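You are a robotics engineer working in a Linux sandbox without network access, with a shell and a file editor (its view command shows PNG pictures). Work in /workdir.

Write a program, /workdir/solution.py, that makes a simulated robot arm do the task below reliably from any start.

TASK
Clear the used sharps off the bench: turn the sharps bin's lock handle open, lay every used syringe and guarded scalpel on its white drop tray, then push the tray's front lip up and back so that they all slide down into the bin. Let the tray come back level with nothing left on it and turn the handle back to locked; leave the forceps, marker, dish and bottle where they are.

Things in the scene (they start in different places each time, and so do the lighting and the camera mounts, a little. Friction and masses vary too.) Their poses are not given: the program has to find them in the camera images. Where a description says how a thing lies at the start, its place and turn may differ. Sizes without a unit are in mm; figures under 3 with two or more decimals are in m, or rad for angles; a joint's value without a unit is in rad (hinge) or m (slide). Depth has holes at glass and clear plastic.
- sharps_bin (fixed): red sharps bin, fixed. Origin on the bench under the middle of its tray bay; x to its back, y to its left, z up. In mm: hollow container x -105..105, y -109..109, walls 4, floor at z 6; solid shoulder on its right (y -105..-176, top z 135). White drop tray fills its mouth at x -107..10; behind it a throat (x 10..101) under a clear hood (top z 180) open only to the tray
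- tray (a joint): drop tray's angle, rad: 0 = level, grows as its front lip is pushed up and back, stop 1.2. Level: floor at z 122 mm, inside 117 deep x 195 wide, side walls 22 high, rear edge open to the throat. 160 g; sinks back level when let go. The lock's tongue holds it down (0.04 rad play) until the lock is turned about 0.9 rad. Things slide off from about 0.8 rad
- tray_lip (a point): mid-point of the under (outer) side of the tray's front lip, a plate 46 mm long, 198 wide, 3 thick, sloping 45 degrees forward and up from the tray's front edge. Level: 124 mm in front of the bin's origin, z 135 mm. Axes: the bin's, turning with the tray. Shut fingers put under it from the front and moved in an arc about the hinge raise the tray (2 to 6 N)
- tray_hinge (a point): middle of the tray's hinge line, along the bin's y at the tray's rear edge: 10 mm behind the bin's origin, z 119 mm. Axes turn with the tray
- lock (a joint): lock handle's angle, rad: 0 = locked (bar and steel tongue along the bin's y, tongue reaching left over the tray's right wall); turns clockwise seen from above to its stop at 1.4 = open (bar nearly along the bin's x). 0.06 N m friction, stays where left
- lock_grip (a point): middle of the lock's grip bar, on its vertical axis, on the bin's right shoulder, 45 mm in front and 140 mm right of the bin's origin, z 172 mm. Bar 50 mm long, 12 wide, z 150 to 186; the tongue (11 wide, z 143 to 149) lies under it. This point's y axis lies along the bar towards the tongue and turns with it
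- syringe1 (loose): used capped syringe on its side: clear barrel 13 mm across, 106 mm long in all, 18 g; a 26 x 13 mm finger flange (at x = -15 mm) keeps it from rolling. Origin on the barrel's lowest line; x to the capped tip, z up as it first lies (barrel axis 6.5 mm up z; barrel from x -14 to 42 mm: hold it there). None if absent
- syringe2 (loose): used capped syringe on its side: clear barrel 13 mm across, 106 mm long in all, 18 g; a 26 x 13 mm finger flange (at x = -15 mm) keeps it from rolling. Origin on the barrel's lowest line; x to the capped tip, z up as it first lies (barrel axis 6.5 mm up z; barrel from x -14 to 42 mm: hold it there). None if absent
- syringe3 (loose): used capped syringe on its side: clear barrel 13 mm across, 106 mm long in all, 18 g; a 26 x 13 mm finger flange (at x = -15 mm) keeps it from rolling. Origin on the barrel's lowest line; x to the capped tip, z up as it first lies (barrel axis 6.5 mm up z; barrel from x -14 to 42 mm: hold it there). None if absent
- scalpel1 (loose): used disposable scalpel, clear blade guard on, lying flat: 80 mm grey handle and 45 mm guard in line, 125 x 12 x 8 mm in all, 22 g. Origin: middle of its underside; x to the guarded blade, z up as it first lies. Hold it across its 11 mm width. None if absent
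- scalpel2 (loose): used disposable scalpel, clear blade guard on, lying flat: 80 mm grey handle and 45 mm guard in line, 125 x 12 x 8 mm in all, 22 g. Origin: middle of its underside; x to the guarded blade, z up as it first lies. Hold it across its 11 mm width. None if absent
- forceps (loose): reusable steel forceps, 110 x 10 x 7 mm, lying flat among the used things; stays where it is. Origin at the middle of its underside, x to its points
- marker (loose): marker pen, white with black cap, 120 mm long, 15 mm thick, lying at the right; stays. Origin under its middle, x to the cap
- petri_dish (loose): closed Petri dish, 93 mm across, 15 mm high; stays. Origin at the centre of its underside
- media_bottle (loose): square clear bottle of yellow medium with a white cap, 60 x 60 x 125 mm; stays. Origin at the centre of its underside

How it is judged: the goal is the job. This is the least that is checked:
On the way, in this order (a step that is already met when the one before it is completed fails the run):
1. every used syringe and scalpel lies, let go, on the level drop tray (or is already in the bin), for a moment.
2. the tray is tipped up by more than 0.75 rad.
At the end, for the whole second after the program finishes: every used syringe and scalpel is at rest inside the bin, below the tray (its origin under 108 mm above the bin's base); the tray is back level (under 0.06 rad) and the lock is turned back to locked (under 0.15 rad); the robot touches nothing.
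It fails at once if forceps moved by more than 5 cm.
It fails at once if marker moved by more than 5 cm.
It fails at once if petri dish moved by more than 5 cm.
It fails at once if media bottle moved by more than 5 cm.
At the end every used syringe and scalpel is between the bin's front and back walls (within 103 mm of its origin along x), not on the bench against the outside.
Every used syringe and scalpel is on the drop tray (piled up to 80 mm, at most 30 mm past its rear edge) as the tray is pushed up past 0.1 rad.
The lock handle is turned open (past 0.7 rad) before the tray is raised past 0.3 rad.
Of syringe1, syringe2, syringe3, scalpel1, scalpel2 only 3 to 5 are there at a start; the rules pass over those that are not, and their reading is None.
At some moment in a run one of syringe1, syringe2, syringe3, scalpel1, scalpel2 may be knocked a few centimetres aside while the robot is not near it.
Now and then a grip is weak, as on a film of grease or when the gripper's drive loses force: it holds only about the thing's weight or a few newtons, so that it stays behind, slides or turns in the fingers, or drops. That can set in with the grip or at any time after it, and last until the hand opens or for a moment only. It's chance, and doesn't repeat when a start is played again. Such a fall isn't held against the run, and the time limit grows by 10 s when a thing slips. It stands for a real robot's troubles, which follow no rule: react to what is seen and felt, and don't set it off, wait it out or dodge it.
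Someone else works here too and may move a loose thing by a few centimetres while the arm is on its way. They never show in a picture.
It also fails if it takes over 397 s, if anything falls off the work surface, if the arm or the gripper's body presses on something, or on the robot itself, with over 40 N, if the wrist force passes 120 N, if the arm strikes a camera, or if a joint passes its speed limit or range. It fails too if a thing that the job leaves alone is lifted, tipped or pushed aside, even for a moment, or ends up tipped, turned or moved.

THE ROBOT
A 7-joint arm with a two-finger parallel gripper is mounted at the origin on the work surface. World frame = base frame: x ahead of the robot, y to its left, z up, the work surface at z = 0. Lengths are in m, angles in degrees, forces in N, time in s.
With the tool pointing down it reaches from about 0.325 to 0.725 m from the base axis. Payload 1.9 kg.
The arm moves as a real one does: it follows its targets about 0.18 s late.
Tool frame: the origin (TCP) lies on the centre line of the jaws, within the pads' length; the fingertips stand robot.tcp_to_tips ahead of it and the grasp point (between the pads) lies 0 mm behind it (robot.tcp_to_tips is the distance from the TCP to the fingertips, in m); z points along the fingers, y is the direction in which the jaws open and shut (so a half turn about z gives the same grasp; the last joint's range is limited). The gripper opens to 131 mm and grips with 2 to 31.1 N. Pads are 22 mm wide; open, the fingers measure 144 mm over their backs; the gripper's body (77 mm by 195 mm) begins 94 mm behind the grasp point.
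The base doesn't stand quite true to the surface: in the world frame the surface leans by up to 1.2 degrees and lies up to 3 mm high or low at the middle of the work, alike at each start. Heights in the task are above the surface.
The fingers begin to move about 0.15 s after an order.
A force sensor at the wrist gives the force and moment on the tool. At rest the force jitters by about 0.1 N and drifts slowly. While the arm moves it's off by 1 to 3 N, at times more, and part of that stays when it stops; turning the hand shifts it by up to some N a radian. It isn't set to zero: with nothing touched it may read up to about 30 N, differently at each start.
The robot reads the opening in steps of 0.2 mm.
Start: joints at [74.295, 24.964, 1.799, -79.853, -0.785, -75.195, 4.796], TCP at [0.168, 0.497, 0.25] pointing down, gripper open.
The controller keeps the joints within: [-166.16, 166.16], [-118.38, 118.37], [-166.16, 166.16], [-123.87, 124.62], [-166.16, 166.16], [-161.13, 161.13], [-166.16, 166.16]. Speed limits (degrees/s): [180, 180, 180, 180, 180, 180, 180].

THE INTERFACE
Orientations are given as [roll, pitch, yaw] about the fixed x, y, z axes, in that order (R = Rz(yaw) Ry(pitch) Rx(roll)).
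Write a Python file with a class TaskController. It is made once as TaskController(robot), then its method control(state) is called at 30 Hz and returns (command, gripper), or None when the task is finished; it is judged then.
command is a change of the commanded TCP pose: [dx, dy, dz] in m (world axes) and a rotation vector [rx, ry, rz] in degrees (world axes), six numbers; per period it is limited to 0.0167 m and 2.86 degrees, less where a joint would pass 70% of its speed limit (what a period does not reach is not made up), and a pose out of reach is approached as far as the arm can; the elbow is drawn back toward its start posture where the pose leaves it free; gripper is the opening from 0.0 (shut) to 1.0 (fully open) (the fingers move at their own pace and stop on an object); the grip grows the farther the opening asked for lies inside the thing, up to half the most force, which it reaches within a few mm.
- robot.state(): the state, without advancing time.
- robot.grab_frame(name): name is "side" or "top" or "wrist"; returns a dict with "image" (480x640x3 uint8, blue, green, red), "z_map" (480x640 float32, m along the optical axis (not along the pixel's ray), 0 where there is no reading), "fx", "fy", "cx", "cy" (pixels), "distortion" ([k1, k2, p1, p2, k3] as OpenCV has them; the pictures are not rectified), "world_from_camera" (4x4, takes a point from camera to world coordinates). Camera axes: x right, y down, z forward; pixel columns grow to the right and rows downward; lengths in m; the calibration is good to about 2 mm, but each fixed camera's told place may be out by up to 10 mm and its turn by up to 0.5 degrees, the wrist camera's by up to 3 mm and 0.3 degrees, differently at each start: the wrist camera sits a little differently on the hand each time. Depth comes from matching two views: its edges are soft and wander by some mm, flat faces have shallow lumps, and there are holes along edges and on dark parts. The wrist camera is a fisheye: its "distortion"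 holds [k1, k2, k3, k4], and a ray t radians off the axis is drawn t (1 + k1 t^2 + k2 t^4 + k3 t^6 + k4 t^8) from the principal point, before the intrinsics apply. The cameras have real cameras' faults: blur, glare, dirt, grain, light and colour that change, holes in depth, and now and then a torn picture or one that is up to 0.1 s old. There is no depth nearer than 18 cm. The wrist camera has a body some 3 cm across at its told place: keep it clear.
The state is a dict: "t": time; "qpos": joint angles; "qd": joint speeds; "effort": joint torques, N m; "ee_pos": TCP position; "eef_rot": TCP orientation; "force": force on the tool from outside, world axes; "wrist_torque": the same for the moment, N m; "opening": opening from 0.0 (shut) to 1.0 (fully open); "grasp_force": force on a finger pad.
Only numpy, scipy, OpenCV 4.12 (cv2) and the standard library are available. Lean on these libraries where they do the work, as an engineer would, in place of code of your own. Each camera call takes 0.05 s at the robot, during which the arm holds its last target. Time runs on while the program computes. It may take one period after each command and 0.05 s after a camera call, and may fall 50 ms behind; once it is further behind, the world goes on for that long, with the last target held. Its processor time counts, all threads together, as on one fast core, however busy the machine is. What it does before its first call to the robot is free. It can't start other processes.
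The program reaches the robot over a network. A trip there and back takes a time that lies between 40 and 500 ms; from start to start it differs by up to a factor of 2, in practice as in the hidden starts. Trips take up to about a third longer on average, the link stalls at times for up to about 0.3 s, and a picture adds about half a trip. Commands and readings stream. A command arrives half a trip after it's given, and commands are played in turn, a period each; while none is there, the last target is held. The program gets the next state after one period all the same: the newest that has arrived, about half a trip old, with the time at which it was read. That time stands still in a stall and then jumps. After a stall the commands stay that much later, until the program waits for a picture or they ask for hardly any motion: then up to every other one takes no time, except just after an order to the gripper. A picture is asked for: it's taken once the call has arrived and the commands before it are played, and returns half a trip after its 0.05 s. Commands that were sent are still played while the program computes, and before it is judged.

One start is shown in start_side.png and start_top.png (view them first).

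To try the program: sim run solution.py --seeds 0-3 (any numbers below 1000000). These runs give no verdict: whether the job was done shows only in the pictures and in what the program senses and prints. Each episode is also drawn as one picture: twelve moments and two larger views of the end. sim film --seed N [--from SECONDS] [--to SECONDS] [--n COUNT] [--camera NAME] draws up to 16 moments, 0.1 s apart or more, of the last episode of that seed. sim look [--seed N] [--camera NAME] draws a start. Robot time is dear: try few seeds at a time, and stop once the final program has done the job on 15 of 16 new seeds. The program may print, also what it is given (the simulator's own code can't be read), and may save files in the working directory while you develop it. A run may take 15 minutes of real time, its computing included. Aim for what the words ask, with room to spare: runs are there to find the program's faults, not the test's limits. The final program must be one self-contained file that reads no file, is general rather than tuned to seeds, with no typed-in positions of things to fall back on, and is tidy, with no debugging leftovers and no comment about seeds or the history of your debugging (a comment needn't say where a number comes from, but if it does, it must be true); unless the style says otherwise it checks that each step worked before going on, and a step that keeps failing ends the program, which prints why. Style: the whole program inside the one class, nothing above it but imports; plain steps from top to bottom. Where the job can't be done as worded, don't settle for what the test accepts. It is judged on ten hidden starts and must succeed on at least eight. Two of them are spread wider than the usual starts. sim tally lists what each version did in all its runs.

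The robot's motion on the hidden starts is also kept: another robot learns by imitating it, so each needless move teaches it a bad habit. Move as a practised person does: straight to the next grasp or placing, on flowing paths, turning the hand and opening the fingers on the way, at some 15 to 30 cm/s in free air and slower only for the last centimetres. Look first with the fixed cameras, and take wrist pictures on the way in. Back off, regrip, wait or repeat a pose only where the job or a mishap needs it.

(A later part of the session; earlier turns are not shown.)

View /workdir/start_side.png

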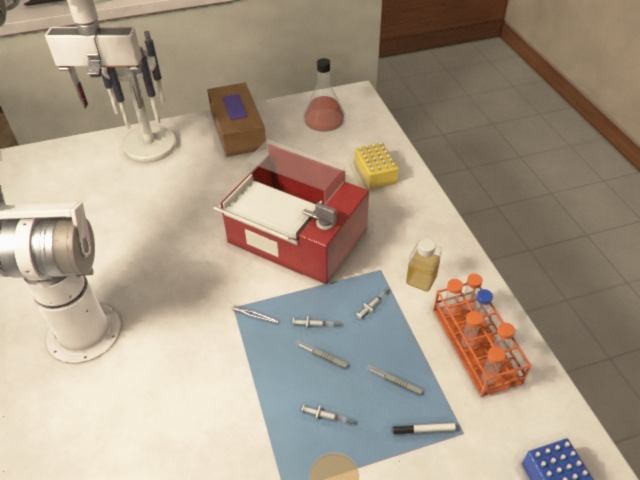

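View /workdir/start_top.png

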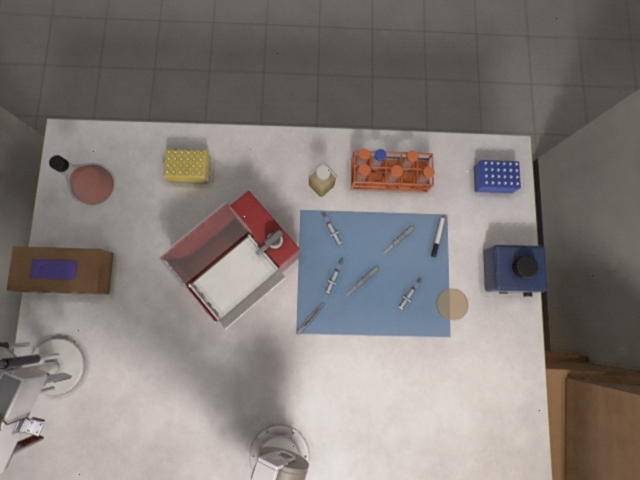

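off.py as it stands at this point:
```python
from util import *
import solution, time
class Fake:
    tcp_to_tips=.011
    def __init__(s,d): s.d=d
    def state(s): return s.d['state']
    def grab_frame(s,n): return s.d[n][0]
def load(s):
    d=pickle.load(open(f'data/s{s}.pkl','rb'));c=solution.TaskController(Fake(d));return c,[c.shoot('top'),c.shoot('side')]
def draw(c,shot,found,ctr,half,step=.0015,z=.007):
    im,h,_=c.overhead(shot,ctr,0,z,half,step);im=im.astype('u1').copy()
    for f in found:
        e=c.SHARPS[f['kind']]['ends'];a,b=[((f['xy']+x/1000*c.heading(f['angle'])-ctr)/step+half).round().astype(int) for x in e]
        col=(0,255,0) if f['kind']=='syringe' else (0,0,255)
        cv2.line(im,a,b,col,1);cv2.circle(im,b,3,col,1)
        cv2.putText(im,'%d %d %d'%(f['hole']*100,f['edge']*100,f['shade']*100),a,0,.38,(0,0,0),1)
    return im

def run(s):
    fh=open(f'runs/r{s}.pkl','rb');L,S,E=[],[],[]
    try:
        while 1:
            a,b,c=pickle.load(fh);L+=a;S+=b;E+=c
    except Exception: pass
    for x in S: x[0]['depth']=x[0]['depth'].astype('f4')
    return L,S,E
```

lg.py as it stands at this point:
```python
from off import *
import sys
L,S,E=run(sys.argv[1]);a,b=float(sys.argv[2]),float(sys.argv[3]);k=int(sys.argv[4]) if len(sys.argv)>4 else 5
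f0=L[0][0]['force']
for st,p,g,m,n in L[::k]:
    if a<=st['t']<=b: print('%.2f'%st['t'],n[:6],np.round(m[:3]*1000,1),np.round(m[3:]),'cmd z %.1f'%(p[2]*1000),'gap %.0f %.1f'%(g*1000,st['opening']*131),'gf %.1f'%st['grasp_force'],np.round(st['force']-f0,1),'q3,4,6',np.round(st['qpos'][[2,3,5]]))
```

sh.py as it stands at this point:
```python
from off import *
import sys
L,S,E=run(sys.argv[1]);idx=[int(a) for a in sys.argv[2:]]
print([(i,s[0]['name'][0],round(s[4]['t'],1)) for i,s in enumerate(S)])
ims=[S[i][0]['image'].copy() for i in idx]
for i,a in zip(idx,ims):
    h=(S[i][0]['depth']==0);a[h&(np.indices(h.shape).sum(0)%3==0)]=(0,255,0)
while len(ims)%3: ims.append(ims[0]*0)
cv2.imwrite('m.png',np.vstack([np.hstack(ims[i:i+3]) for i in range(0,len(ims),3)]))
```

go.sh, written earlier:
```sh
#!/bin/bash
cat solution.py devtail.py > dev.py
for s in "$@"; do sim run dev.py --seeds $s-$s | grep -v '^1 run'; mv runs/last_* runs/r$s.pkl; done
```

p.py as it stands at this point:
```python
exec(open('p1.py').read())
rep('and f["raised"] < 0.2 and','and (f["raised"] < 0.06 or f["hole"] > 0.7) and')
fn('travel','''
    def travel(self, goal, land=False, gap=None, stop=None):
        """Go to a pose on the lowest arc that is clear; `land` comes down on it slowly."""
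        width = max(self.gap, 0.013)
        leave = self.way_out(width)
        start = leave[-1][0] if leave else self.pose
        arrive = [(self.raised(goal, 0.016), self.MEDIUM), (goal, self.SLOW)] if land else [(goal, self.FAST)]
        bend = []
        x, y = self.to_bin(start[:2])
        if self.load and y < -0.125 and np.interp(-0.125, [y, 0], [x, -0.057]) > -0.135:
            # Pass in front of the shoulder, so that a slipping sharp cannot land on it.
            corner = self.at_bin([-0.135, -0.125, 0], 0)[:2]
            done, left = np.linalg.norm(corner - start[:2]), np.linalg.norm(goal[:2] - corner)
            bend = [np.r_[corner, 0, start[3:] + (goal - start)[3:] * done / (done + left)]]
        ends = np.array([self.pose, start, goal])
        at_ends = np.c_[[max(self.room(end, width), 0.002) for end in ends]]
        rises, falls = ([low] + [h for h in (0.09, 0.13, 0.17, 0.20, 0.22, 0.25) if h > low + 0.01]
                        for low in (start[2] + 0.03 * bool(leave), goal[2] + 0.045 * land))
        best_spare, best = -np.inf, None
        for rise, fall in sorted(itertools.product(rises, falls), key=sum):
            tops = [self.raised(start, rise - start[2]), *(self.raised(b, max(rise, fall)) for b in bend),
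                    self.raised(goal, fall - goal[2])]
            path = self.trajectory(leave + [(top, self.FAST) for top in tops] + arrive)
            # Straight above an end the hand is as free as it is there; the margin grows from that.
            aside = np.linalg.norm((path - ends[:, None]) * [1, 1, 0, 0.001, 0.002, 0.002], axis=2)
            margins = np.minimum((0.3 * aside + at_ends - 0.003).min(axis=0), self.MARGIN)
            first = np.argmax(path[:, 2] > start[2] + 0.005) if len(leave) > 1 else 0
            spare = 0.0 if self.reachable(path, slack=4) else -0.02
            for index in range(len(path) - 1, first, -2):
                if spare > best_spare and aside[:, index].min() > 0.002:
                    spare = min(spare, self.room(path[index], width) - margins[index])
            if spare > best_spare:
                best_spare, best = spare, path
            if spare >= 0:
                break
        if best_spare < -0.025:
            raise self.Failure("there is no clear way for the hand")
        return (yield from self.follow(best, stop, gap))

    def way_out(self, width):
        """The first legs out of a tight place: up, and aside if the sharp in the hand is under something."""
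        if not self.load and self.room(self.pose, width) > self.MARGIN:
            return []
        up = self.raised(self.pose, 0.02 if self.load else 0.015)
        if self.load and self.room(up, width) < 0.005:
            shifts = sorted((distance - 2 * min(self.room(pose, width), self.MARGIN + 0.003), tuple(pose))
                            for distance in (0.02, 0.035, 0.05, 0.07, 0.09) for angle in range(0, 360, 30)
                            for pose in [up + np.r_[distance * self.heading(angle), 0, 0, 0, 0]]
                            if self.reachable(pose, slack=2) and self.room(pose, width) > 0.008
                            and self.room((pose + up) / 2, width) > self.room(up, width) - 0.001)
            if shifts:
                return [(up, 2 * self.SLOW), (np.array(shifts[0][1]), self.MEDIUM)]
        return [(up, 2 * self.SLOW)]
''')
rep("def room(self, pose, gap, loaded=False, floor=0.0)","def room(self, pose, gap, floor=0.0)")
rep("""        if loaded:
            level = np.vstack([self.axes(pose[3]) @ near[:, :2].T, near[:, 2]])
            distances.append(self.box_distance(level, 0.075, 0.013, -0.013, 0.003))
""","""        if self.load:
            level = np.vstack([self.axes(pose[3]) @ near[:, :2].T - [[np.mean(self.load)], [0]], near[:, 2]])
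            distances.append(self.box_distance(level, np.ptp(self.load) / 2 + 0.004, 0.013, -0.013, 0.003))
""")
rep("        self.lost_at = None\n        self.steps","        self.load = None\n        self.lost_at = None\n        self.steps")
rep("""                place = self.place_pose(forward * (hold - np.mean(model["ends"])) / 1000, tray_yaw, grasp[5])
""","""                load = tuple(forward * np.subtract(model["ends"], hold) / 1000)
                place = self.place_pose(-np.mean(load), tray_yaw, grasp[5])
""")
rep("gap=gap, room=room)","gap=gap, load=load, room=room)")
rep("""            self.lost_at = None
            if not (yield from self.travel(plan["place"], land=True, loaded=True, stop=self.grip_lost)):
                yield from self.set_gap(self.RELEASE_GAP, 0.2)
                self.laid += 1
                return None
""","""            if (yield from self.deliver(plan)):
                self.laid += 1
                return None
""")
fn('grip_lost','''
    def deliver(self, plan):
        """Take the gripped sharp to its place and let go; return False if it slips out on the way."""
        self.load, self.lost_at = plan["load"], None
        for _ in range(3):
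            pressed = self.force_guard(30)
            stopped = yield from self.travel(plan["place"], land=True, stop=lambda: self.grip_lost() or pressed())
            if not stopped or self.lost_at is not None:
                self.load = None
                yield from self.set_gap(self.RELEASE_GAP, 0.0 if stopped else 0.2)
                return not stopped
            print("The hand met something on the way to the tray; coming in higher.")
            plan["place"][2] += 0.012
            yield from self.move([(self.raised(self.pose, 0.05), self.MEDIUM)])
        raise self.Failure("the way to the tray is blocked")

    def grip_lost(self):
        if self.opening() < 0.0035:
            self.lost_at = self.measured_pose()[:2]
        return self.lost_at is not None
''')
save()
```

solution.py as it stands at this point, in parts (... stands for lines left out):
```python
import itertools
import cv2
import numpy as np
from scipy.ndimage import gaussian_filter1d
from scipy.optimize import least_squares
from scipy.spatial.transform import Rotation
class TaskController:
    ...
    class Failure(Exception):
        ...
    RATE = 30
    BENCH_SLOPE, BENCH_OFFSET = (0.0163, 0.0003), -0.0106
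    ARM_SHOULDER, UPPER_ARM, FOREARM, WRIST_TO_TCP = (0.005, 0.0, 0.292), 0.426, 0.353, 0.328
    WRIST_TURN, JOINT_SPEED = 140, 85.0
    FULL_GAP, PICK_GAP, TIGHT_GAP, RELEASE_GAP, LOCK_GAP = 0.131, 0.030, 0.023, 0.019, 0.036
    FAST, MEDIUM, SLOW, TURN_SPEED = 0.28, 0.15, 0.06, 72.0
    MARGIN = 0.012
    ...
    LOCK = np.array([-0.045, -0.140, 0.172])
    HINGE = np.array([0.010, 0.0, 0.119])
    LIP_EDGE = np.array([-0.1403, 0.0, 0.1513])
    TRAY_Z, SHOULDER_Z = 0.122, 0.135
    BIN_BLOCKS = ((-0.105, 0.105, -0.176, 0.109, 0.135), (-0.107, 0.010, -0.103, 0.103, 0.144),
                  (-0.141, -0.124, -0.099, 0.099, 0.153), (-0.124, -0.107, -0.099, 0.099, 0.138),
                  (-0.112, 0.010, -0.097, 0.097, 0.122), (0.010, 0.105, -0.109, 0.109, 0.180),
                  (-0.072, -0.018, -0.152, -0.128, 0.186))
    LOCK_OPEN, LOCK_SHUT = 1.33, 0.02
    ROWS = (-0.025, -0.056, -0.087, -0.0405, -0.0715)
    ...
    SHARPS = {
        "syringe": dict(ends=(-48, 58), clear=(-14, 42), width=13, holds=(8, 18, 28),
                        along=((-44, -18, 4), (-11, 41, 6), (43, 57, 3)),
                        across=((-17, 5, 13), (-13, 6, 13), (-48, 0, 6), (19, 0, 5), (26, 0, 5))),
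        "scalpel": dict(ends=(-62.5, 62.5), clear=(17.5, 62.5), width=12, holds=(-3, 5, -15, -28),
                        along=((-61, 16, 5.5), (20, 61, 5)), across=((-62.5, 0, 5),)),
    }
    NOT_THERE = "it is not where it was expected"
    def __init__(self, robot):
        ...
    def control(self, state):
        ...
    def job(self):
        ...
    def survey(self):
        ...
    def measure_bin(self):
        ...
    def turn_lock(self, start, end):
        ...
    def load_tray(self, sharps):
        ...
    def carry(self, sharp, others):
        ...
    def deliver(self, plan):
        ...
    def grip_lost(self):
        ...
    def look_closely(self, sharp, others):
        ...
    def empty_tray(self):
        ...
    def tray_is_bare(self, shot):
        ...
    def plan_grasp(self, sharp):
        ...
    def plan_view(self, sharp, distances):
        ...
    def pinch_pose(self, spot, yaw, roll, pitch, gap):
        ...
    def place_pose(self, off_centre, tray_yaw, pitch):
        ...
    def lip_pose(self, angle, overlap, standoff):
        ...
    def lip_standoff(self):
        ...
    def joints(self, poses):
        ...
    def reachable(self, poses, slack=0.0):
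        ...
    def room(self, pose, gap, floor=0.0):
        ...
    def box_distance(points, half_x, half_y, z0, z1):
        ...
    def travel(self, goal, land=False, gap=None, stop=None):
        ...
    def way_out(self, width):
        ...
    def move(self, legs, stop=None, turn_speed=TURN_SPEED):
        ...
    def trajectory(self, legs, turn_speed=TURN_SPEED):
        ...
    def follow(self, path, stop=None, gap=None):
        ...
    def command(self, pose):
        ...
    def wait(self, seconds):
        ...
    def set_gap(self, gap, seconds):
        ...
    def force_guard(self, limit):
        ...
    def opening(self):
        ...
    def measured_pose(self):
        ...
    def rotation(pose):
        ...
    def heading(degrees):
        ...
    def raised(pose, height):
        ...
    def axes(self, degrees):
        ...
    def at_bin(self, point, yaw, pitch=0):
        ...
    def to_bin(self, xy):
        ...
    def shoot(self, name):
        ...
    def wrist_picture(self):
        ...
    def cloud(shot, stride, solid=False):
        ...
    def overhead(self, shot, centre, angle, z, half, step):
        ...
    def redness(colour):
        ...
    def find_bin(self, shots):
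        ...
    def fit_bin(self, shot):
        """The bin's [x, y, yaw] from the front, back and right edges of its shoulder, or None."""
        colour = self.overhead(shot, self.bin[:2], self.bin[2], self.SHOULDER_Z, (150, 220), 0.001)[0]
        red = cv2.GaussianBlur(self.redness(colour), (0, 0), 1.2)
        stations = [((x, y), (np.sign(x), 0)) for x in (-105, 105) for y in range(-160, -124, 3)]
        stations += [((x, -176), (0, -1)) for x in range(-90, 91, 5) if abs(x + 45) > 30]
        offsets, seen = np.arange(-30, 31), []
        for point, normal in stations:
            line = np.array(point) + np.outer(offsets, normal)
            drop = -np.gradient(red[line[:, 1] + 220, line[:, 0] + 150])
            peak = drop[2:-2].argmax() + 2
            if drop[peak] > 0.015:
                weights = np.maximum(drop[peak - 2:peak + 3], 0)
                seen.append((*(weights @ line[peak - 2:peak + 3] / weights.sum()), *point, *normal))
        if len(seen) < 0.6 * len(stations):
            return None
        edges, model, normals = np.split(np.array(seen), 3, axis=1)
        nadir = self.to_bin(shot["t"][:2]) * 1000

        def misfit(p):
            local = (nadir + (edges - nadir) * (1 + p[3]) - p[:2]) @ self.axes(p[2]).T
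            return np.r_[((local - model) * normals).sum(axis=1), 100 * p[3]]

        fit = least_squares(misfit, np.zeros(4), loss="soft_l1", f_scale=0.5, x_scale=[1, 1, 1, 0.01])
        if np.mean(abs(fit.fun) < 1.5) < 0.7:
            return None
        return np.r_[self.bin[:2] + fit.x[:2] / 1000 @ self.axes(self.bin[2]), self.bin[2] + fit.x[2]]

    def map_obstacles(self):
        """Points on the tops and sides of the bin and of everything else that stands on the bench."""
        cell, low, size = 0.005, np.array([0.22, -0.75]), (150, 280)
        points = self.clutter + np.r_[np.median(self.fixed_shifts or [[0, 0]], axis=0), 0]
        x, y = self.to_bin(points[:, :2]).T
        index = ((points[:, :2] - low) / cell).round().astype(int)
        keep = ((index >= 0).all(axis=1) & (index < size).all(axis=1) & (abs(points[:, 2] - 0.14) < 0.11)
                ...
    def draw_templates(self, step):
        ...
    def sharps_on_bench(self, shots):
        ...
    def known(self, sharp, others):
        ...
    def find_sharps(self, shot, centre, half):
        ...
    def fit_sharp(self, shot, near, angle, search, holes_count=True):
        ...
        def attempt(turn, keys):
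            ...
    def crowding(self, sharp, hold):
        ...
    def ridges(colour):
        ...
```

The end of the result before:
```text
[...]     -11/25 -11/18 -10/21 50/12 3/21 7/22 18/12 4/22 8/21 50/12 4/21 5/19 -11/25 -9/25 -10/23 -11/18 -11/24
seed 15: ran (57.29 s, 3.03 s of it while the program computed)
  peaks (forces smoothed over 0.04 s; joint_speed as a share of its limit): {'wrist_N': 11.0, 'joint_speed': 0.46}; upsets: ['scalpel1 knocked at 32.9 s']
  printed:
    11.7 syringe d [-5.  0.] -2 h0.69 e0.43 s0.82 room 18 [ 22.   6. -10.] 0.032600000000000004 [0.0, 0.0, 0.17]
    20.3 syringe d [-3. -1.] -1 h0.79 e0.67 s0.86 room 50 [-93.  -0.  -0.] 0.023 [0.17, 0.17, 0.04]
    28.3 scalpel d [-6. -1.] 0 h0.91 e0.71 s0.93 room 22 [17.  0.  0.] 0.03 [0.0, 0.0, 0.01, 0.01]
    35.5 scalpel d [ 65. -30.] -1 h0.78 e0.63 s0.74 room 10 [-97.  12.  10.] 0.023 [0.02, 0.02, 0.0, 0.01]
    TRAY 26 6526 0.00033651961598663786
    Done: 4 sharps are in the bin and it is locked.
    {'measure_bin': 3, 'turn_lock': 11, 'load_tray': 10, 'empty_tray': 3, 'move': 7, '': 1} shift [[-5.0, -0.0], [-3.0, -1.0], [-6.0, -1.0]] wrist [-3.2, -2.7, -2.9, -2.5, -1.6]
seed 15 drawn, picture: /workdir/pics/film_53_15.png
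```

```bash
cd /workdir; ./go.sh 100 101 102 103 104 105 2>&1 | cut -c1-260
```

```text
seed 100: ran (68.52 s, 2.47 s of it while the program computed)
  peaks (forces smoothed over 0.04 s; joint_speed as a share of its limit): {'wrist_N': 13.33, 'joint_speed': 0.41}; upsets: ['scalpel2 knocked at 7.6 s']
  printed:
    11.3 syringe d [-3. 10.] -1 h0.90 e0.58 s0.78 room 50 [-36.   0.   0.] 0.03 [0.0, 0.0, 0.0]
    19.9 syringe d [-3.  8.] 1 h0.88 e0.71 s0.85 room 50 [-20.   0.   0.] 0.03 [0.0, 0.0, 0.01]
    28.8 syringe d [-1.  8.] 0 h0.90 e0.69 s1.00 room 16 [-83.  -0.  -0.] 0.03 [0.22, 0.03, 0.01]
    37.6 scalpel d [31. 24.] -1 h0.87 e0.69 s1.02 room 50 [-46.   0.   0.] 0.03 [0.01, 0.01, 0.0, 0.02]
    46.8 scalpel d [-4.  8.] 1 h0.87 e0.66 s1.06 room 50 [-13.   0.   0.] 0.03 [0.0, 0.0, 0.0, 0.0]
    TRAY 6 6581 3.173707594262934e-05
    Done: 5 sharps are in the bin and it is locked.
    {'measure_bin': 3, 'turn_lock': 14, 'load_tray': 14, 'empty_tray': 4, 'move': 6, '': 1} shift [[-3.0, 9.0], [-3.0, 8.0], [-1.0, 8.0], [-4.0, 8.0]] wrist [-0.9, -0.6, -0.6, 0.1, -0.7, -0.9]
seed 100 drawn, picture: /workdir/pics/film_54_100.png
seed 101: ran (57.69 s, 1.99 s of it while the program computed)
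  peaks (forces smoothed over 0.04 s; joint_speed as a share of its limit): {'wrist_N': 22.78, 'joint_speed': 0.47}; upsets: ['syringe1 knocked at 28.5 s']
  printed:
    12.1 syringe d [ 5. -8.] 0 h0.88 e0.68 s0.96 room 29 [108.  -0.  -0.] 0.03 [0.0, 0.01, 0.01]
    20.8 syringe d [ 2. -7.] -1 h0.85 e0.71 s0.91 room 50 [44. -0. -0.] 0.03 [0.0, 0.01, 0.01]
    29.4 scalpel d [ 4. -4.] -3 h0.86 e0.62 s0.71 room 20 [  6.  -0. -10.] 0.03 [0.01, 0.02, 0.0, 0.0]
    37.1 scalpel d [ 2. -3.] 2 h0.88 e0.71 s0.93 room 50 [-21.   0.   0.] 0.03 [0.01, 0.01, 0.0, 0.0]
    TRAY 2 6570 0.0006609308949028417
    Done: 4 sharps are in the bin and it is locked.
    {'measure_bin': 3, 'turn_lock': 17, 'load_tray': 23, 'empty_tray': 3, 'move': 9, '': 2} shift [[5.0, -8.0], [1.0, -7.0], [4.0, -2.0], [3.0, -1.0]] wrist [-0.5, 0.6, 0.3]
seed 101 drawn, picture: /workdir/pics/film_55_101.png
seed 102: ran (48.55 s, 2.13 s of it while the program computed)
  peaks (forces smoothed over 0.04 s; joint_speed as a share of its limit): {'wrist_N': 11.51, 'joint_speed': 0.44}; upsets: ['syringe2 was moved 26 mm at 9.8 s', 'syringe3 knocked at 17.0 s']
  printed:
    10.5 syringe d [-4. -3.] -3 h0.84 e0.61 s0.81 room 50 [-8.  0.  0.] 0.03 [0.02, 0.01, 0.01]
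    18.6 syringe d [-28.   3.] 0 h0.78 e0.67 s0.81 room 50 [17. -0. -0.] 0.03 [0.01, 0.01, 0.01]
    27.2 scalpel d [-4. -3.] 2 h0.88 e0.68 s0.82 room 50 [-48.   0.   0.] 0.03 [0.01, 0.02, 0.01, 0.01]
    TRAY 2 6577 -0.0033916797715692238
    Done: 3 sharps are in the bin and it is locked.
    {'measure_bin': 2, 'turn_lock': 11, 'load_tray': 11, 'empty_tray': 5, 'move': 7, '': 1} shift [[-4.0, -4.0], [-3.0, -2.0]] wrist [-0.9, -1.1, -1.1, -0.6]
seed 102 drawn, picture: /workdir/pics/film_56_102.png
seed 103: ran (8.17 s, 1.05 s of it while the program computed)
  peaks (forces smoothed over 0.04 s; joint_speed as a share of its limit): {'wrist_N': 0.66, 'joint_speed': 0.4}
  printed:
    Stopped: the bin's shoulder is not clear in the wrist pictures
    {'measure_bin': 3, '': 1} shift [] wrist []
seed 103 drawn, picture: /workdir/pics/film_57_103.png
seed 104: ran (58.63 s, 2.65 s of it while the program computed)
  peaks (forces smoothed over 0.04 s; joint_speed as a share of its limit): {'wrist_N': 12.36, 'joint_speed': 0.52}; upsets: ['syringe1 knocked at 28.0 s']
  printed:
    12.4 syringe d [-0. -5.] 1 h0.82 e0.53 s0.64 room 12 [ 19.  18. -20.] 0.023 [0.01, 0.01, 0.01]
    21.5 syringe d [ 1. -4.] 1 h0.83 e0.70 s0.87 room 44 [-54.   0.   0.] 0.03 [0.02, 0.02, 0.0]
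    29.8 syringe d [-0. -3.] 1 h0.81 e0.70 s0.86 room 50 [-46.   0.   0.] 0.03 [0.0, 0.0, 0.0]
    37.6 scalpel d [ 2. -2.] -1 h0.87 e0.74 s1.07 room 50 [-73.  -0.  -0.] 0.03 [0.01, 0.01, 0.01, 0.0]
    TRAY 1 6566 8.1945611142881e-05
    Done: 4 sharps are in the bin and it is locked.
    {'measure_bin': 3, 'turn_lock': 13, 'load_tray': 12, 'empty_tray': 3, 'move': 7, '': 2} shift [[-0.0, -6.0], [1.0, -4.0], [-0.0, -3.0], [2.0, -2.0]] wrist [-0.4, -0.7, -1.4, -0.6]
seed 104 drawn, picture: /workdir/pics/film_58_104.png
seed 105: ran (50.02 s, 1.98 s of it while the program computed)
  peaks (forces smoothed over 0.04 s; joint_speed as a share of its limit): {'wrist_N': 26.61, 'joint_speed': 0.48}; upsets: ['syringe1 was moved 29 mm at 11.1 s', 'syringe2 knocked at 28.3 s']
  printed:
    12.3 syringe d [16. 14.] 1 h0.88 e0.68 s0.90 room 50 [54.  0.  0.] 0.03 [0.01, 0.02, 0.02]
    21.0 syringe d [-4. -5.] 1 h0.88 e0.66 s0.91 room 50 [-119.   -0.   -0.] 0.03 [0.01, 0.01, 0.01]
    29.2 scalpel d [-4. -3.] 1 h0.88 e0.68 s0.95 room 50 [-89.   0.   0.] 0.03 [0.01, 0.01, 0.01, 0.01]
    TRAY 6 6576 -0.0014540757963418896
    Done: 3 sharps are in the bin and it is locked.
    {'measure_bin': 2, 'turn_lock': 6, 'load_tray': 27, 'empty_tray': 3, 'move': 5, '': 1} shift [[-5.0, -5.0], [-3.0, -3.0]] wrist [2.5, 3.3, 3.3]
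seed 105 drawn, picture: /workdir/pics/film_59_105.png
```

```bash
cd /workdir; cat > pk.py <<'E'
from off import *
import sys
for r in sys.argv[1:]:
    L,S,E=run(r);f0=L[0][0]['force'];last=-9
    F=np.array([np.linalg.norm(l[0]['force']-f0) for l in L])
    for i in range(len(L)):
        if F[i]>9 and F[i]==F[max(0,i-25):i+25].max() and L[i][0]['t']>last+1:
            st,p,g,m,n=L[i];last=st['t'];print(r,'%.2f'%st['t'],n,np.round(m[:3]*1000,1),np.round(m[3:]),'op %.1f'%(st['opening']*131),np.round(st['force']-f0,1))
E
python3 pk.py 100 101 102 104 105; python3 lg.py 105 13 14.6 3;python3 sh.py 103 2 3 4; python3 -c "
from off import *
L,S,E=run(103);print([x[5] for x in S]);c,_=load(0);c.bin=S[2][5]
a=c.overhead(S[2][0],c.bin[:2],c.bin[2],.135,(150,220),.001)[0];b=np.dstack([c.redness(a)*400]*3)
cv2.imwrite('n.png',np.hstack([a,b]).clip(0,255).astype('u1'))"
```

View /workdir/m.png

View /workdir/n.png

```text
100 8.57 turn_lock [542.6 176.4 175.4] [37.  0.  1.] op 12.0 [-10.5  -2.    9.1]
101 8.86 turn_lock [533.4 162.4 175.3] [51.  1.  1.] op 12.0 [-12.2  -1.7  11. ]
101 34.54 load_tray [425.2 251.  144.4] [-53.   1. -10.] op 10.9 [-4.6 -0.6 22.9]
101 53.23 turn_lock [536.4 166.2 175. ] [51.  0.  0.] op 12.0 [-6.6  3.8  7.8]
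101 54.48 turn_lock [536.  166.3 174.9] [105.   0.  -0.] op 12.0 [-8.   2.8  6.6]
102 7.95 turn_lock [581.3 176.  175.6] [44.  0.  1.] op 12.0 [-8.4 -2.1  7.5]
104 9.79 turn_lock [531.5  54.7 175.3] [41.  0.  0.] op 12.0 [-9.   1.   8.7]
104 18.89 load_tray [490.6 194.4 142.1] [-64.   0. -20.] op 11.1 [-3.3  0.9  9.5]
104 54.18 turn_lock [533.9  56.8 174.9] [40.  0.  0.] op 12.0 [-5.6  3.9  6.9]
105 34.08 load_tray [565.5 119.8 145.8] [-57.   1.  -0.] op 10.9 [-4.3 -1.7 26.5]
13.02 load_t [ 355.5 -244.5  120.5] [53. -0.  0.] cmd z 65.1 gap 30 30.0 gf 0.0 [ 0.6 -0.1  0.2] q3,4,6 [  -8. -108.  -48.]
13.12 load_t [ 356.8 -243.5  117.9] [53. -0.  0.] cmd z 47.7 gap 30 30.0 gf 0.0 [-0.3 -0.8  0.4] q3,4,6 [  -7. -108.  -48.]
13.22 load_t [ 362.1 -238.   108.9] [53. -0.  0.] cmd z 34.0 gap 30 30.0 gf 0.0 [-0.  -0.8  0.6] q3,4,6 [  -7. -108.  -46.]
13.32 load_t [ 370.3 -228.6   94.2] [53. -0.  0.] cmd z 24.3 gap 30 30.0 gf 0.0 [ 1.3 -1.  -1. ] q3,4,6 [  -7. -109.  -44.]
13.43 load_t [ 378.8 -218.8   77. ] [54. -0.  0.] cmd z 17.8 gap 30 30.0 gf 0.0 [ 0.1 -0.4  0.5] q3,4,6 [  -6. -109.  -42.]
13.53 load_t [ 385.5 -210.5   59.2] [54.  0.  0.] cmd z 13.8 gap 30 30.0 gf 0.0 [0.6 0.3 0.5] q3,4,6 [  -6. -110.  -39.]
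13.62 load_t [ 389.  -206.    43.5] [54.  0.  0.] cmd z 12.1 gap 30 30.0 gf 0.0 [1.2 0.1 0.9] q3,4,6 [  -5. -110.  -37.]
13.72 load_t [ 390.1 -204.3   31.3] [54.  0.  0.] cmd z 11.7 gap 30 30.0 gf 0.0 [ 1.3 -0.2  0.5] q3,4,6 [  -5. -110.  -36.]
13.82 load_t [ 390.6 -203.8   22.9] [54.  0.  0.] cmd z 11.7 gap 0 30.0 gf 0.0 [ 1.1 -0.4 -0.2] q3,4,6 [  -5. -110.  -34.]
13.93 load_t [ 390.9 -203.8   17.4] [54.  0.  0.] cmd z 11.7 gap 0 30.0 gf 0.0 [0.5 0.  0.2] q3,4,6 [  -5. -111.  -33.]
14.02 load_t [ 390.9 -204.    14.5] [54.  0.  0.] cmd z 11.7 gap 0 30.0 gf 0.0 [ 0.5 -0.3  0. ] q3,4,6 [  -5. -111.  -33.]
14.12 load_t [ 391.  -204.1   13. ] [54. -0.  0.] cmd z 11.8 gap 0 30.0 gf 0.0 [ 0.4 -0.4 -0.1] q3,4,6 [  -5. -111.  -33.]
14.22 load_t [ 391.1 -204.2   12.5] [54. -0.  0.] cmd z 13.4 gap 0 29.8 gf 0.0 [0.3 0.1 0.2] q3,4,6 [  -5. -111.  -33.]
14.32 load_t [ 391.1 -204.2   12.3] [54. -0.  0.] cmd z 19.1 gap 0 13.5 gf 0.3 [ 0.2 -0.2  0.4] q3,4,6 [  -5. -111.  -33.]
14.43 load_t [ 391.1 -204.2   12.3] [54. -0.  0.] cmd z 32.0 gap 0 12.4 gf 15.5 [0.2 0.1 1. ] q3,4,6 [  -5. -111.  -33.]
14.53 load_t [ 391.1 -204.2   12.3] [54. -0.  0.] cmd z 52.1 gap 0 12.4 gf 15.5 [0.2 0.1 1.1] q3,4,6 [  -5. -111.  -33.]
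[(0, 't', 0.3), (1, 's', 0.7), (2, 'w', 4.5), (3, 'w', 5.6), (4, 'w', 6.8)]
[None, None, array([ 0.46 ,  0.312, 42.   ]), array([ 0.46 ,  0.312, 42.   ]), array([ 0.46 ,  0.312, 42.   ])]
```

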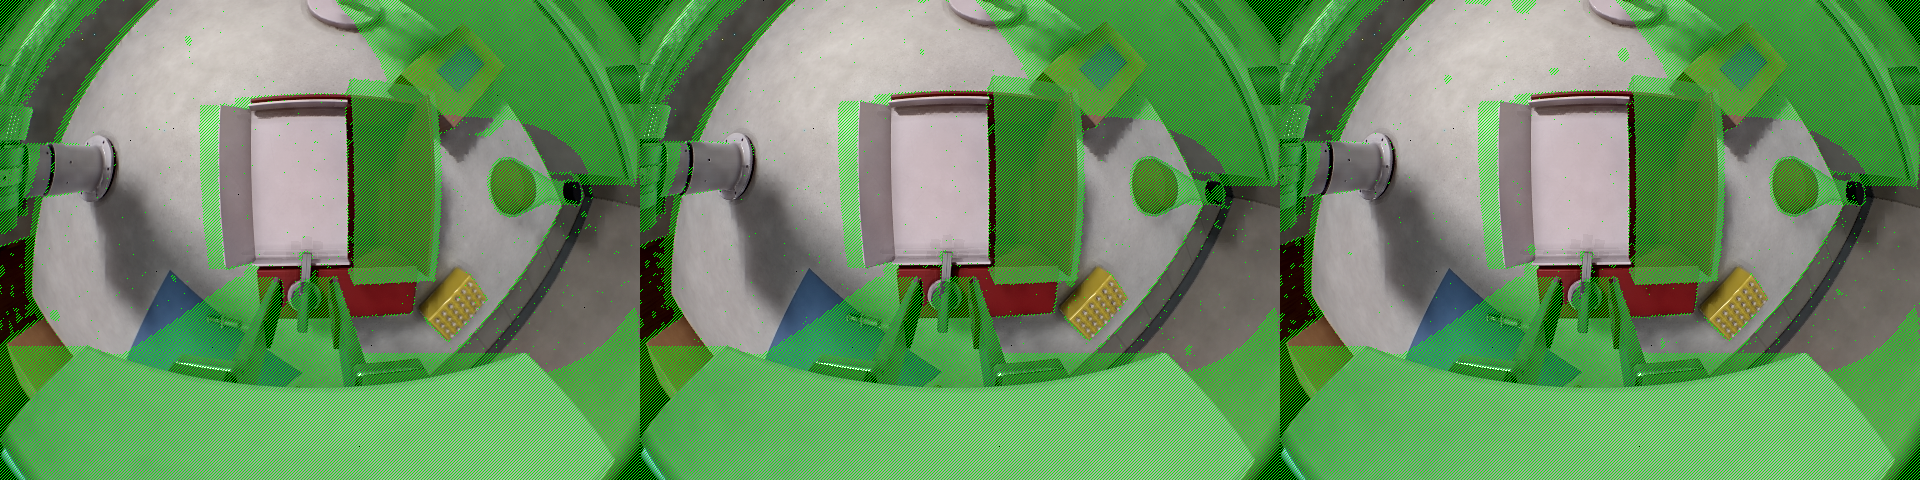

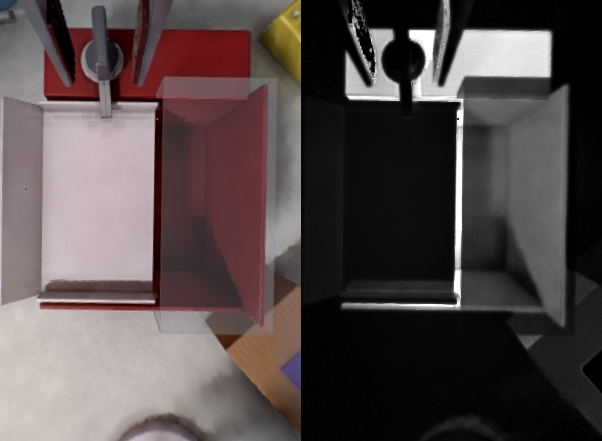

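```bash
cd /workdir; cat > t7.py <<'E'
from off import *
c,_=load(0)
for r in (4,11,12,15,36,100,101,102,104,105):
    L,S,E=run(r);b=S[3][5];c.bin=b
    T=[l for l in L if l[4]=='turn_lock' and l[0]['t']<12 and l[0]['grasp_force']>10]
    d0=c.to_bin(T[3][3][:2])*1000-[-45,-140];d1=c.to_bin(T[-1][3][:2])*1000-[-45,-140]
    sh=S[2][0];c.state=S[2][4];h=c.measured_pose()
    # edges in the final bin frame
    red=cv2.GaussianBlur(c.redness(c.overhead(dict(sh),b[:2],b[2],.135,(300,440),.0005)[0]),(0,0),1.5)
    left=-np.gradient(red[:,130:290].mean(1));right=np.gradient(red[:,340:480].mean(1));back=-np.gradient(red[100:150].mean(0));front=np.gradient(red[190:215].mean(0))
    print(r,'grip',d0.round(1),'end',d1.round(1),'left',(left[640:700].argmax()+200)/2,'right',(right[50:130].argmax()-390)/2,'back',(back[480:].argmax()+180)/2,'front',(front[60:110].argmax()-240)/2,'cam in hand',(c.rotation(h).inv().apply(sh['t']-h[:3])*1000).round(1),'err',((h-S[2][1])[:3]*1000).round(1))
E
python3 t7.py
```

```text
4 grip [-0.3 -0.2] end [-1.   0.2] left 105.5 right -171.5 back 101.0 front -103.0 cam in hand [  76.2    7.7 -166.5] err [1.1 0.3 4.8]
11 grip [-1.3 -0.7] end [-5.2  2.5] left 106.5 right -172.0 back 102.5 front -103.0 cam in hand [  76.5    7.6 -166.2] err [0.9 0.6 4.8]
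12 grip [ 0.4 -0.7] end [-1.1  0.5] left 109.0 right -173.5 back 102.5 front -103.5 cam in hand [  76.5    7.7 -166.4] err [0.9 0.6 4.7]
15 grip [-0.1 -0.8] end [-3.7  2.1] left 109.0 right -173.0 back 99.5 front -106.0 cam in hand [  76.4    7.7 -166. ] err [0.9 0.7 4.3]
36 grip [-0.9 -1.4] end [-2.9  0.3] left 108.0 right -171.5 back 102.0 front -102.5 cam in hand [  76.3    7.8 -166.1] err [0.8 0.5 4.9]
100 grip [-1.7 -1.1] end [-3.3  0.2] left 105.5 right -173.0 back 101.0 front -105.0 cam in hand [  76.4    7.6 -166. ] err [0.8 0.6 4.8]
101 grip [-3.6 -9.7] end [-7.8 -6.5] left 100.0 right -180.0 back 99.5 front -106.5 cam in hand [  76.3    7.9 -166.1] err [0.7 0.6 4.6]
102 grip [-1.5 -1.2] end [-3.1  0.1] left 107.0 right -171.0 back 99.5 front -103.5 cam in hand [  76.3    7.7 -166.1] err [0.6 0.7 4.6]
104 grip [-6.5 -9. ] end [-9.9 -6.3] left 100.0 right -183.0 back 95.5 front -109.5 cam in hand [  76.4    7.7 -166.4] err [0.9 0.6 4.7]
105 grip [-0.2 -1. ] end [ 1.6 -2.4] left 103.5 right -173.5 back 105.0 front -102.0 cam in hand [  76.3    7.8 -166. ] err [0.8 0.7 4.2]
```

```bash
cd /workdir; cat > p.py <<'E'
exec(open('p1.py').read())
rep("""        for _ in range(3):
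            view = self.at_bin(self.LOCK + [0, 0.035, 0.075], 90)
""","""        for aside in (0.0, -0.02, -0.04):
            view = self.at_bin(self.LOCK + [0, aside - 0.005, 0.10], 90)
""")
rep("for y in range(-160, -124, 3)]","for y in range(-164, -127, 3)]")
rep("if abs(x + 45) > 30]","if abs(x + 45) > 32]")
rep("""        nadir = self.to_bin(shot["t"][:2]) * 1000

        def misfit(p):
            local = (nadir + (edges - nadir) * (1 + p[3]) - p[:2]) @ self.axes(p[2]).T
            return np.r_[((local - model) * normals).sum(axis=1), 100 * p[3]]

        fit = least_squares(misfit, np.zeros(4), loss="soft_l1", f_scale=0.5, x_scale=[1, 1, 1, 0.01])
        if np.mean(abs(fit.fun) < 1.5) < 0.7:
            return None
""","""
        def misfit(p):
            # Blur and rounded corners draw every edge of the red inwards by the same p[3].
            return (((edges - p[:2]) @ self.axes(p[2]).T - model) * normals).sum(axis=1) + p[3]

        fit = least_squares(misfit, [0, 0, 0, 2], loss="soft_l1", f_scale=0.5)
        agree = abs(fit.fun) < 1.5
        sides = [agree[(normals == normal).all(axis=1)].sum() for normal in ((1, 0), (-1, 0), (0, -1))]
        if min(sides) < 6 or not -2 < fit.x[3] < 7:
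            return None
""")
save()
E
python3 p.py; cat > t8.py <<'E'
from off import *
c,_=load(0)
import solution
for r in (4,11,12,15,36,100,101,102,103,104,105):
    L,S,E=run(r);c.bin=S[2][5];f=c.fit_bin(S[2][0]);fin=S[-1][5]
    c.bin=fin;print(r,None if f is None else (c.to_bin(f[:2])*1000).round(1),None if f is None else round(f[2]-fin[2],1))
E
python3 t8.py; ./go.sh 103 106 107 108 109 110 2>&1 | cut -c1-260;  python3 pk.py 103 106 107 108 109 110
```

```text
4 [-1.1  1. ] 0.1
11 None None
12 [-0.6  0.8] 0.0
15 [-3.3  1.1] -0.1
36 [-0.9  0.8] 0.3
100 [-2.2  0.2] 0.2
101 None None
102 None None
103 [  2.6 -13.5] -2.4
104 None None
105 [-0.8 -0.7] 1.1
seed 103: ran (57.71 s, 2.36 s of it while the program computed)
  peaks (forces smoothed over 0.04 s; joint_speed as a share of its limit): {'wrist_N': 8.05, 'joint_speed': 0.46}; upsets: ['syringe1 was moved 18 mm at 9.9 s', 'syringe3 knocked at 21.9 s']
  printed:
    10.8 syringe d [  4. -10.] 0 h0.86 e0.61 s0.99 room 41 [32.  0.  0.] 0.03 [0.03, 0.03, 0.03]
    19.0 syringe d [  6. -24.] -1 h0.85 e0.70 s1.11 room 15 [-107.    0.    0.] 0.03 [0.01, 0.01, 0.01]
    27.6 syringe d [ 20. -45.] -13 h0.86 e0.68 s0.94 room 22 [-140.   -0.   -0.] 0.03 [0.01, 0.0, 0.0]
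    36.7 scalpel d [ 4. -2.] -6 h0.91 e0.72 s1.07 room 50 [19.  0.  0.] 0.03 [0.0, 0.0, 0.01, 0.01]
    TRAY 10 6572 -0.001883438629533459
    Done: 4 sharps are in the bin and it is locked.
    {'measure_bin': 2, 'turn_lock': 8, 'load_tray': 8, 'empty_tray': 3, 'move': 7, '': 2} shift [[4.0, -10.0], [5.0, -6.0]] wrist [1.1, 1.1, 1.6, 2.3]
seed 103 drawn, picture: /workdir/pics/film_60_103.png
seed 106: ran (87.27 s, 9.29 s of it while the program computed)
  peaks (forces smoothed over 0.04 s; joint_speed as a share of its limit): {'wrist_N': 14.36, 'joint_speed': 0.48}; upsets: ['syringe2 knocked at 47.0 s']
  printed:
    12.2 syringe d [1. 2.] 0 h0.16 e0.56 s0.68 room 5 [ 80. -18. -40.] 0.032600000000000004 [0.14, 0.16, 0.38]
    The sharp slipped out; taking it again.
    19.4 syringe d [-1.  1.] -1 h0.15 e0.55 s0.72 room 6 [ 79. -18. -40.] 0.032600000000000004 [0.18, 0.22, 0.44]
    The sharp slipped out; taking it again.
    26.5 syringe d [-2.  1.] -4 h0.17 e0.54 s0.74 Leaving a sharp for later: there is no room for the hand.
    29.7 syringe d [0. 6.] -1 h0.85 e0.69 s0.92 room 50 [-21.  -0.  -0.] 0.03 [0.01, 0.0, 0.0]
    38.0 syringe d [0. 7.] 0 h0.87 e0.67 s0.81 room 50 [-47.   0.   0.] 0.03 [0.01, 0.01, 0.01]
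    45.2 scalpel d [2. 8.] -2 h0.87 e0.74 s0.78 room 13 [-59.  -0.  30.] 0.039599999999999996 [0.01, 0.01, 0.02, 0.02]
    52.6 scalpel d [ 3. 11.] -5 h0.85 e0.66 s0.99 room 13 [-35.   6.   0.] 0.023 [0.01, 0.01, 0.01, 0.01]
    64.7 syringe d [ 2. -6.] 0 h0.70 e0.63 s0.88 room 3 [ 74. -12. -40.] 0.032600000000000004 [0.13, 0.25, 0.31]
    TRAY 2 6558 -0.00014748508283870648
    Done: 5 sharps are in the bin and it is locked.
    {'measure_bin': 3, 'turn_lock': 7, 'load_tray': 15, 'empty_tray': 3, 'move': 4, '': 2} shift [[1.0, 2.0], [0.0, 6.0], [0.0, 7.0], [3.0, 9.0], [1.0, 8.0], [2.0, -6.0]] wrist [0.3, 0.8, 0.0, 0.0, -0.5, -0.4, -0.2, 0.0]
seed 106 drawn, picture: /workdir/pics/film_61_106.png
seed 107: ran (61.63 s, 2.28 s of it while the program computed)
  peaks (forces smoothed over 0.04 s; joint_speed as a share of its limit): {'wrist_N': 6.5, 'joint_speed': 0.46}; upsets: ['syringe2 knocked at 51.4 s']
  printed:
    11.6 syringe d [ 3. -0.] 0 h0.83 e0.71 s0.89 room 50 [-62.   0.   0.] 0.03 [0.0, 0.0, 0.0]
    20.7 syringe d [ 3. -1.] 0 h0.79 e0.69 s0.92 room 50 [28. -0. -0.] 0.03 [0.01, 0.01, 0.01]
    The sharp slipped out; taking it again.
    24.8 syringe d [-1.  0.] 0 h0.80 e0.69 s0.89 room 50 [28. -0. -0.] 0.03 [0.01, 0.01, 0.03]
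    32.7 scalpel d [ 4. -0.] 1 h0.89 e0.70 s0.90 room 15 [-4.  0. 10.] 0.03 [0.01, 0.0, 0.02, 0.02]
    40.4 scalpel d [2. 1.] -1 h0.91 e0.65 s0.53 room 50 [12. -0. -0.] 0.03 [0.01, 0.01, 0.0, 0.01]
    TRAY 1 6580 -0.002949993649636697
    Done: 4 sharps are in the bin and it is locked.
    {'measure_bin': 3, 'turn_lock': 7, 'load_tray': 7, 'empty_tray': 3, 'move': 5, '': 1} shift [[3.0, -0.0], [3.0, -1.0], [4.0, 0.0], [2.0, 2.0]] wrist [0.5, 0.0, -0.5, 0.3, -0.1, 0.4]
seed 107 drawn, picture: /workdir/pics/film_62_107.png
seed 108: ran (75.03 s, 3.36 s of it while the program computed)
  peaks (forces smoothed over 0.04 s; joint_speed as a share of its limit): {'wrist_N': 9.06, 'joint_speed': 0.47}; upsets: ['syringe1 was moved 27 mm at 10.3 s', 'syringe3 knocked at 53.7 s']
  printed:
    11.3 syringe d [-7. -2.] 1 h0.90 e0.69 s0.81 room 37 [38.  0.  0.] 0.03 [0.0, 0.0, 0.01]
    19.9 scalpel d [-22. -22.] 2 h0.52 e0.41 s0.74 room 50 [24.  0.  0.] 0.03 [0.01, 0.01, 0.06, 0.53]
    28.4 syringe d [-7. -3.] 1 h0.87 e0.72 s0.80 room 50 [19.  0.  0.] 0.03 [0.0, 0.01, 0.01]
    36.2 scalpel d [-1.  5.] 0 h0.90 e0.67 s0.96 room 16 [-127.    0.   30.] 0.03 [0.01, 0.01, 0.01, 0.01]
    44.6 scalpel d [-2.  4.] 1 h0.90 e0.68 s0.76 room 13 [-89.   6.   0.] 0.023 [0.01, 0.01, 0.01, 0.0]
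    54.4 syringe d [-6.  4.] 1 h0.84 e0.69 s0.80 room 10 [-25.   6.   0.] 0.023 [0.01, 0.01, 0.01]
    TRAY 2 6565 -0.0031302429163344494
    Done: 6 sharps are in the bin and it is locked.
    {'measure_bin': 2, 'turn_lock': 9, 'load_tray': 8, 'empty_tray': 3, 'move': 7, '': 1} shift [[-7.0, -2.0], [2.0, -10.0], [-7.0, -2.0], [-1.0, 5.0], [-1.0, 4.0], [-6.0, 5.0]] wrist [-0.4, 0.0, -0.7, -0.5, 0.0, -0.4, -1.0]
seed 108 drawn, picture: /workdir/pics/film_63_108.png
seed 109: ran (68.72 s, 2.55 s of it while the program computed)
  peaks (forces smoothed over 0.04 s; joint_speed as a share of its limit): {'wrist_N': 8.88, 'joint_speed': 0.42}
  printed:
    11.4 syringe d [3. 2.] 0 h0.73 e0.69 s0.87 room 50 [24. -0. -0.] 0.03 [0.0, 0.0, 0.0]
    20.4 syringe d [2. 3.] -2 h0.81 e0.74 s0.74 room 50 [-131.    0.    0.] 0.03 [0.0, 0.0, 0.0]
    29.6 syringe d [3. 3.] -1 h0.87 e0.69 s0.87 room 50 [-26.  -0.  -0.] 0.03 [0.01, 0.01, 0.01]
    38.4 scalpel d [2. 3.] 2 h0.85 e0.76 s0.77 room 50 [-87.   0.   0.] 0.03 [0.0, 0.0, 0.0, 0.01]
    47.2 scalpel d [2. 1.] 2 h0.83 e0.68 s1.08 room 50 [25.  0.  0.] 0.03 [0.01, 0.01, 0.01, 0.02]
    TRAY 3 6572 -0.0009527486878687505
    Done: 5 sharps are in the bin and it is locked.
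    {'measure_bin': 2, 'turn_lock': 9, 'load_tray': 9, 'empty_tray': 2, 'move': 5, '': 1} shift [[3.0, 2.0], [2.0, 3.0], [3.0, 3.0], [3.0, 3.0], [1.0, 2.0]] wrist [2.1, 2.0, 3.5, 1.8, 3.1, 1.8]
seed 109 drawn, picture: /workdir/pics/film_64_109.png
seed 110: ran (73.04 s, 3.82 s of it while the program computed)
  peaks (forces smoothed over 0.04 s; joint_speed as a share of its limit): {'wrist_N': 10.27, 'joint_speed': 0.45}; upsets: ['syringe3 knocked at 45.7 s']
  printed:
    11.7 syringe d [ 6. -7.] 1 h0.72 e0.67 s0.93 room 43 [21.  0.  0.] 0.03 [0.01, 0.01, 0.01]
    21.3 syringe d [ 8. -4.] 0 h0.88 e0.71 s0.85 room 50 [-17.  -0.  -0.] 0.03 [0.02, 0.01, 0.0]
    30.9 syringe d [ 8. -5.] 1 h0.82 e0.71 s0.94 room 50 [-17.   0.   0.] 0.03 [0.01, 0.01, 0.01]
    39.3 scalpel d [ 9. -4.] -2 h0.90 e0.71 s1.00 room 50 [-32.  -0.  -0.] 0.03 [0.0, 0.0, 0.01, 0.01]
    The sharp slipped out; taking it again.
    43.5 scalpel d [-2. -1.] 0 h0.86 e0.70 s1.01 room 50 [-32.  -0.  -0.] 0.03 [0.14, 0.14, 0.01, 0.01]
    52.1 scalpel d [13. -1.] -1 h0.90 e0.73 s0.91 room 50 [-133.    0.    0.] 0.03 [0.01, 0.01, 0.01, 0.0]
    TRAY 11 5931 -0.0003202606302168188
    Done: 5 sharps are in the bin and it is locked.
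    {'measure_bin': 3, 'turn_lock': 11, 'load_tray': 10, 'empty_tray': 4, 'move': 8, '': 2} shift [[6.0, -7.0], [8.0, -4.0], [8.0, -5.0], [9.0, -3.0], [12.0, -1.0]] wrist [-0.2, -0.6, -0.2, -0.5, -0.1, 0.0, 1.0]
seed 110 drawn, picture: /workdir/pics/film_65_110.png
106 16.07 load_tray [486.2 -15.1  21.5] [ 80. -18. -40.] op 7.2 [-1.1 -2.8 15.2]
106 23.23 load_tray [484.1 -13.7  22.1] [ 79. -18. -40.] op 2.8 [-3.2 -2.1 14. ]
108 71.02 turn_lock [558.   40.6 175. ] [53.  0.  0.] op 12.0 [-5.6  3.3  6.5]
110 8.24 turn_lock [539.7 168.5 175.6] [49.  0.  0.] op 12.0 [-7.6 -1.   7.6]
```

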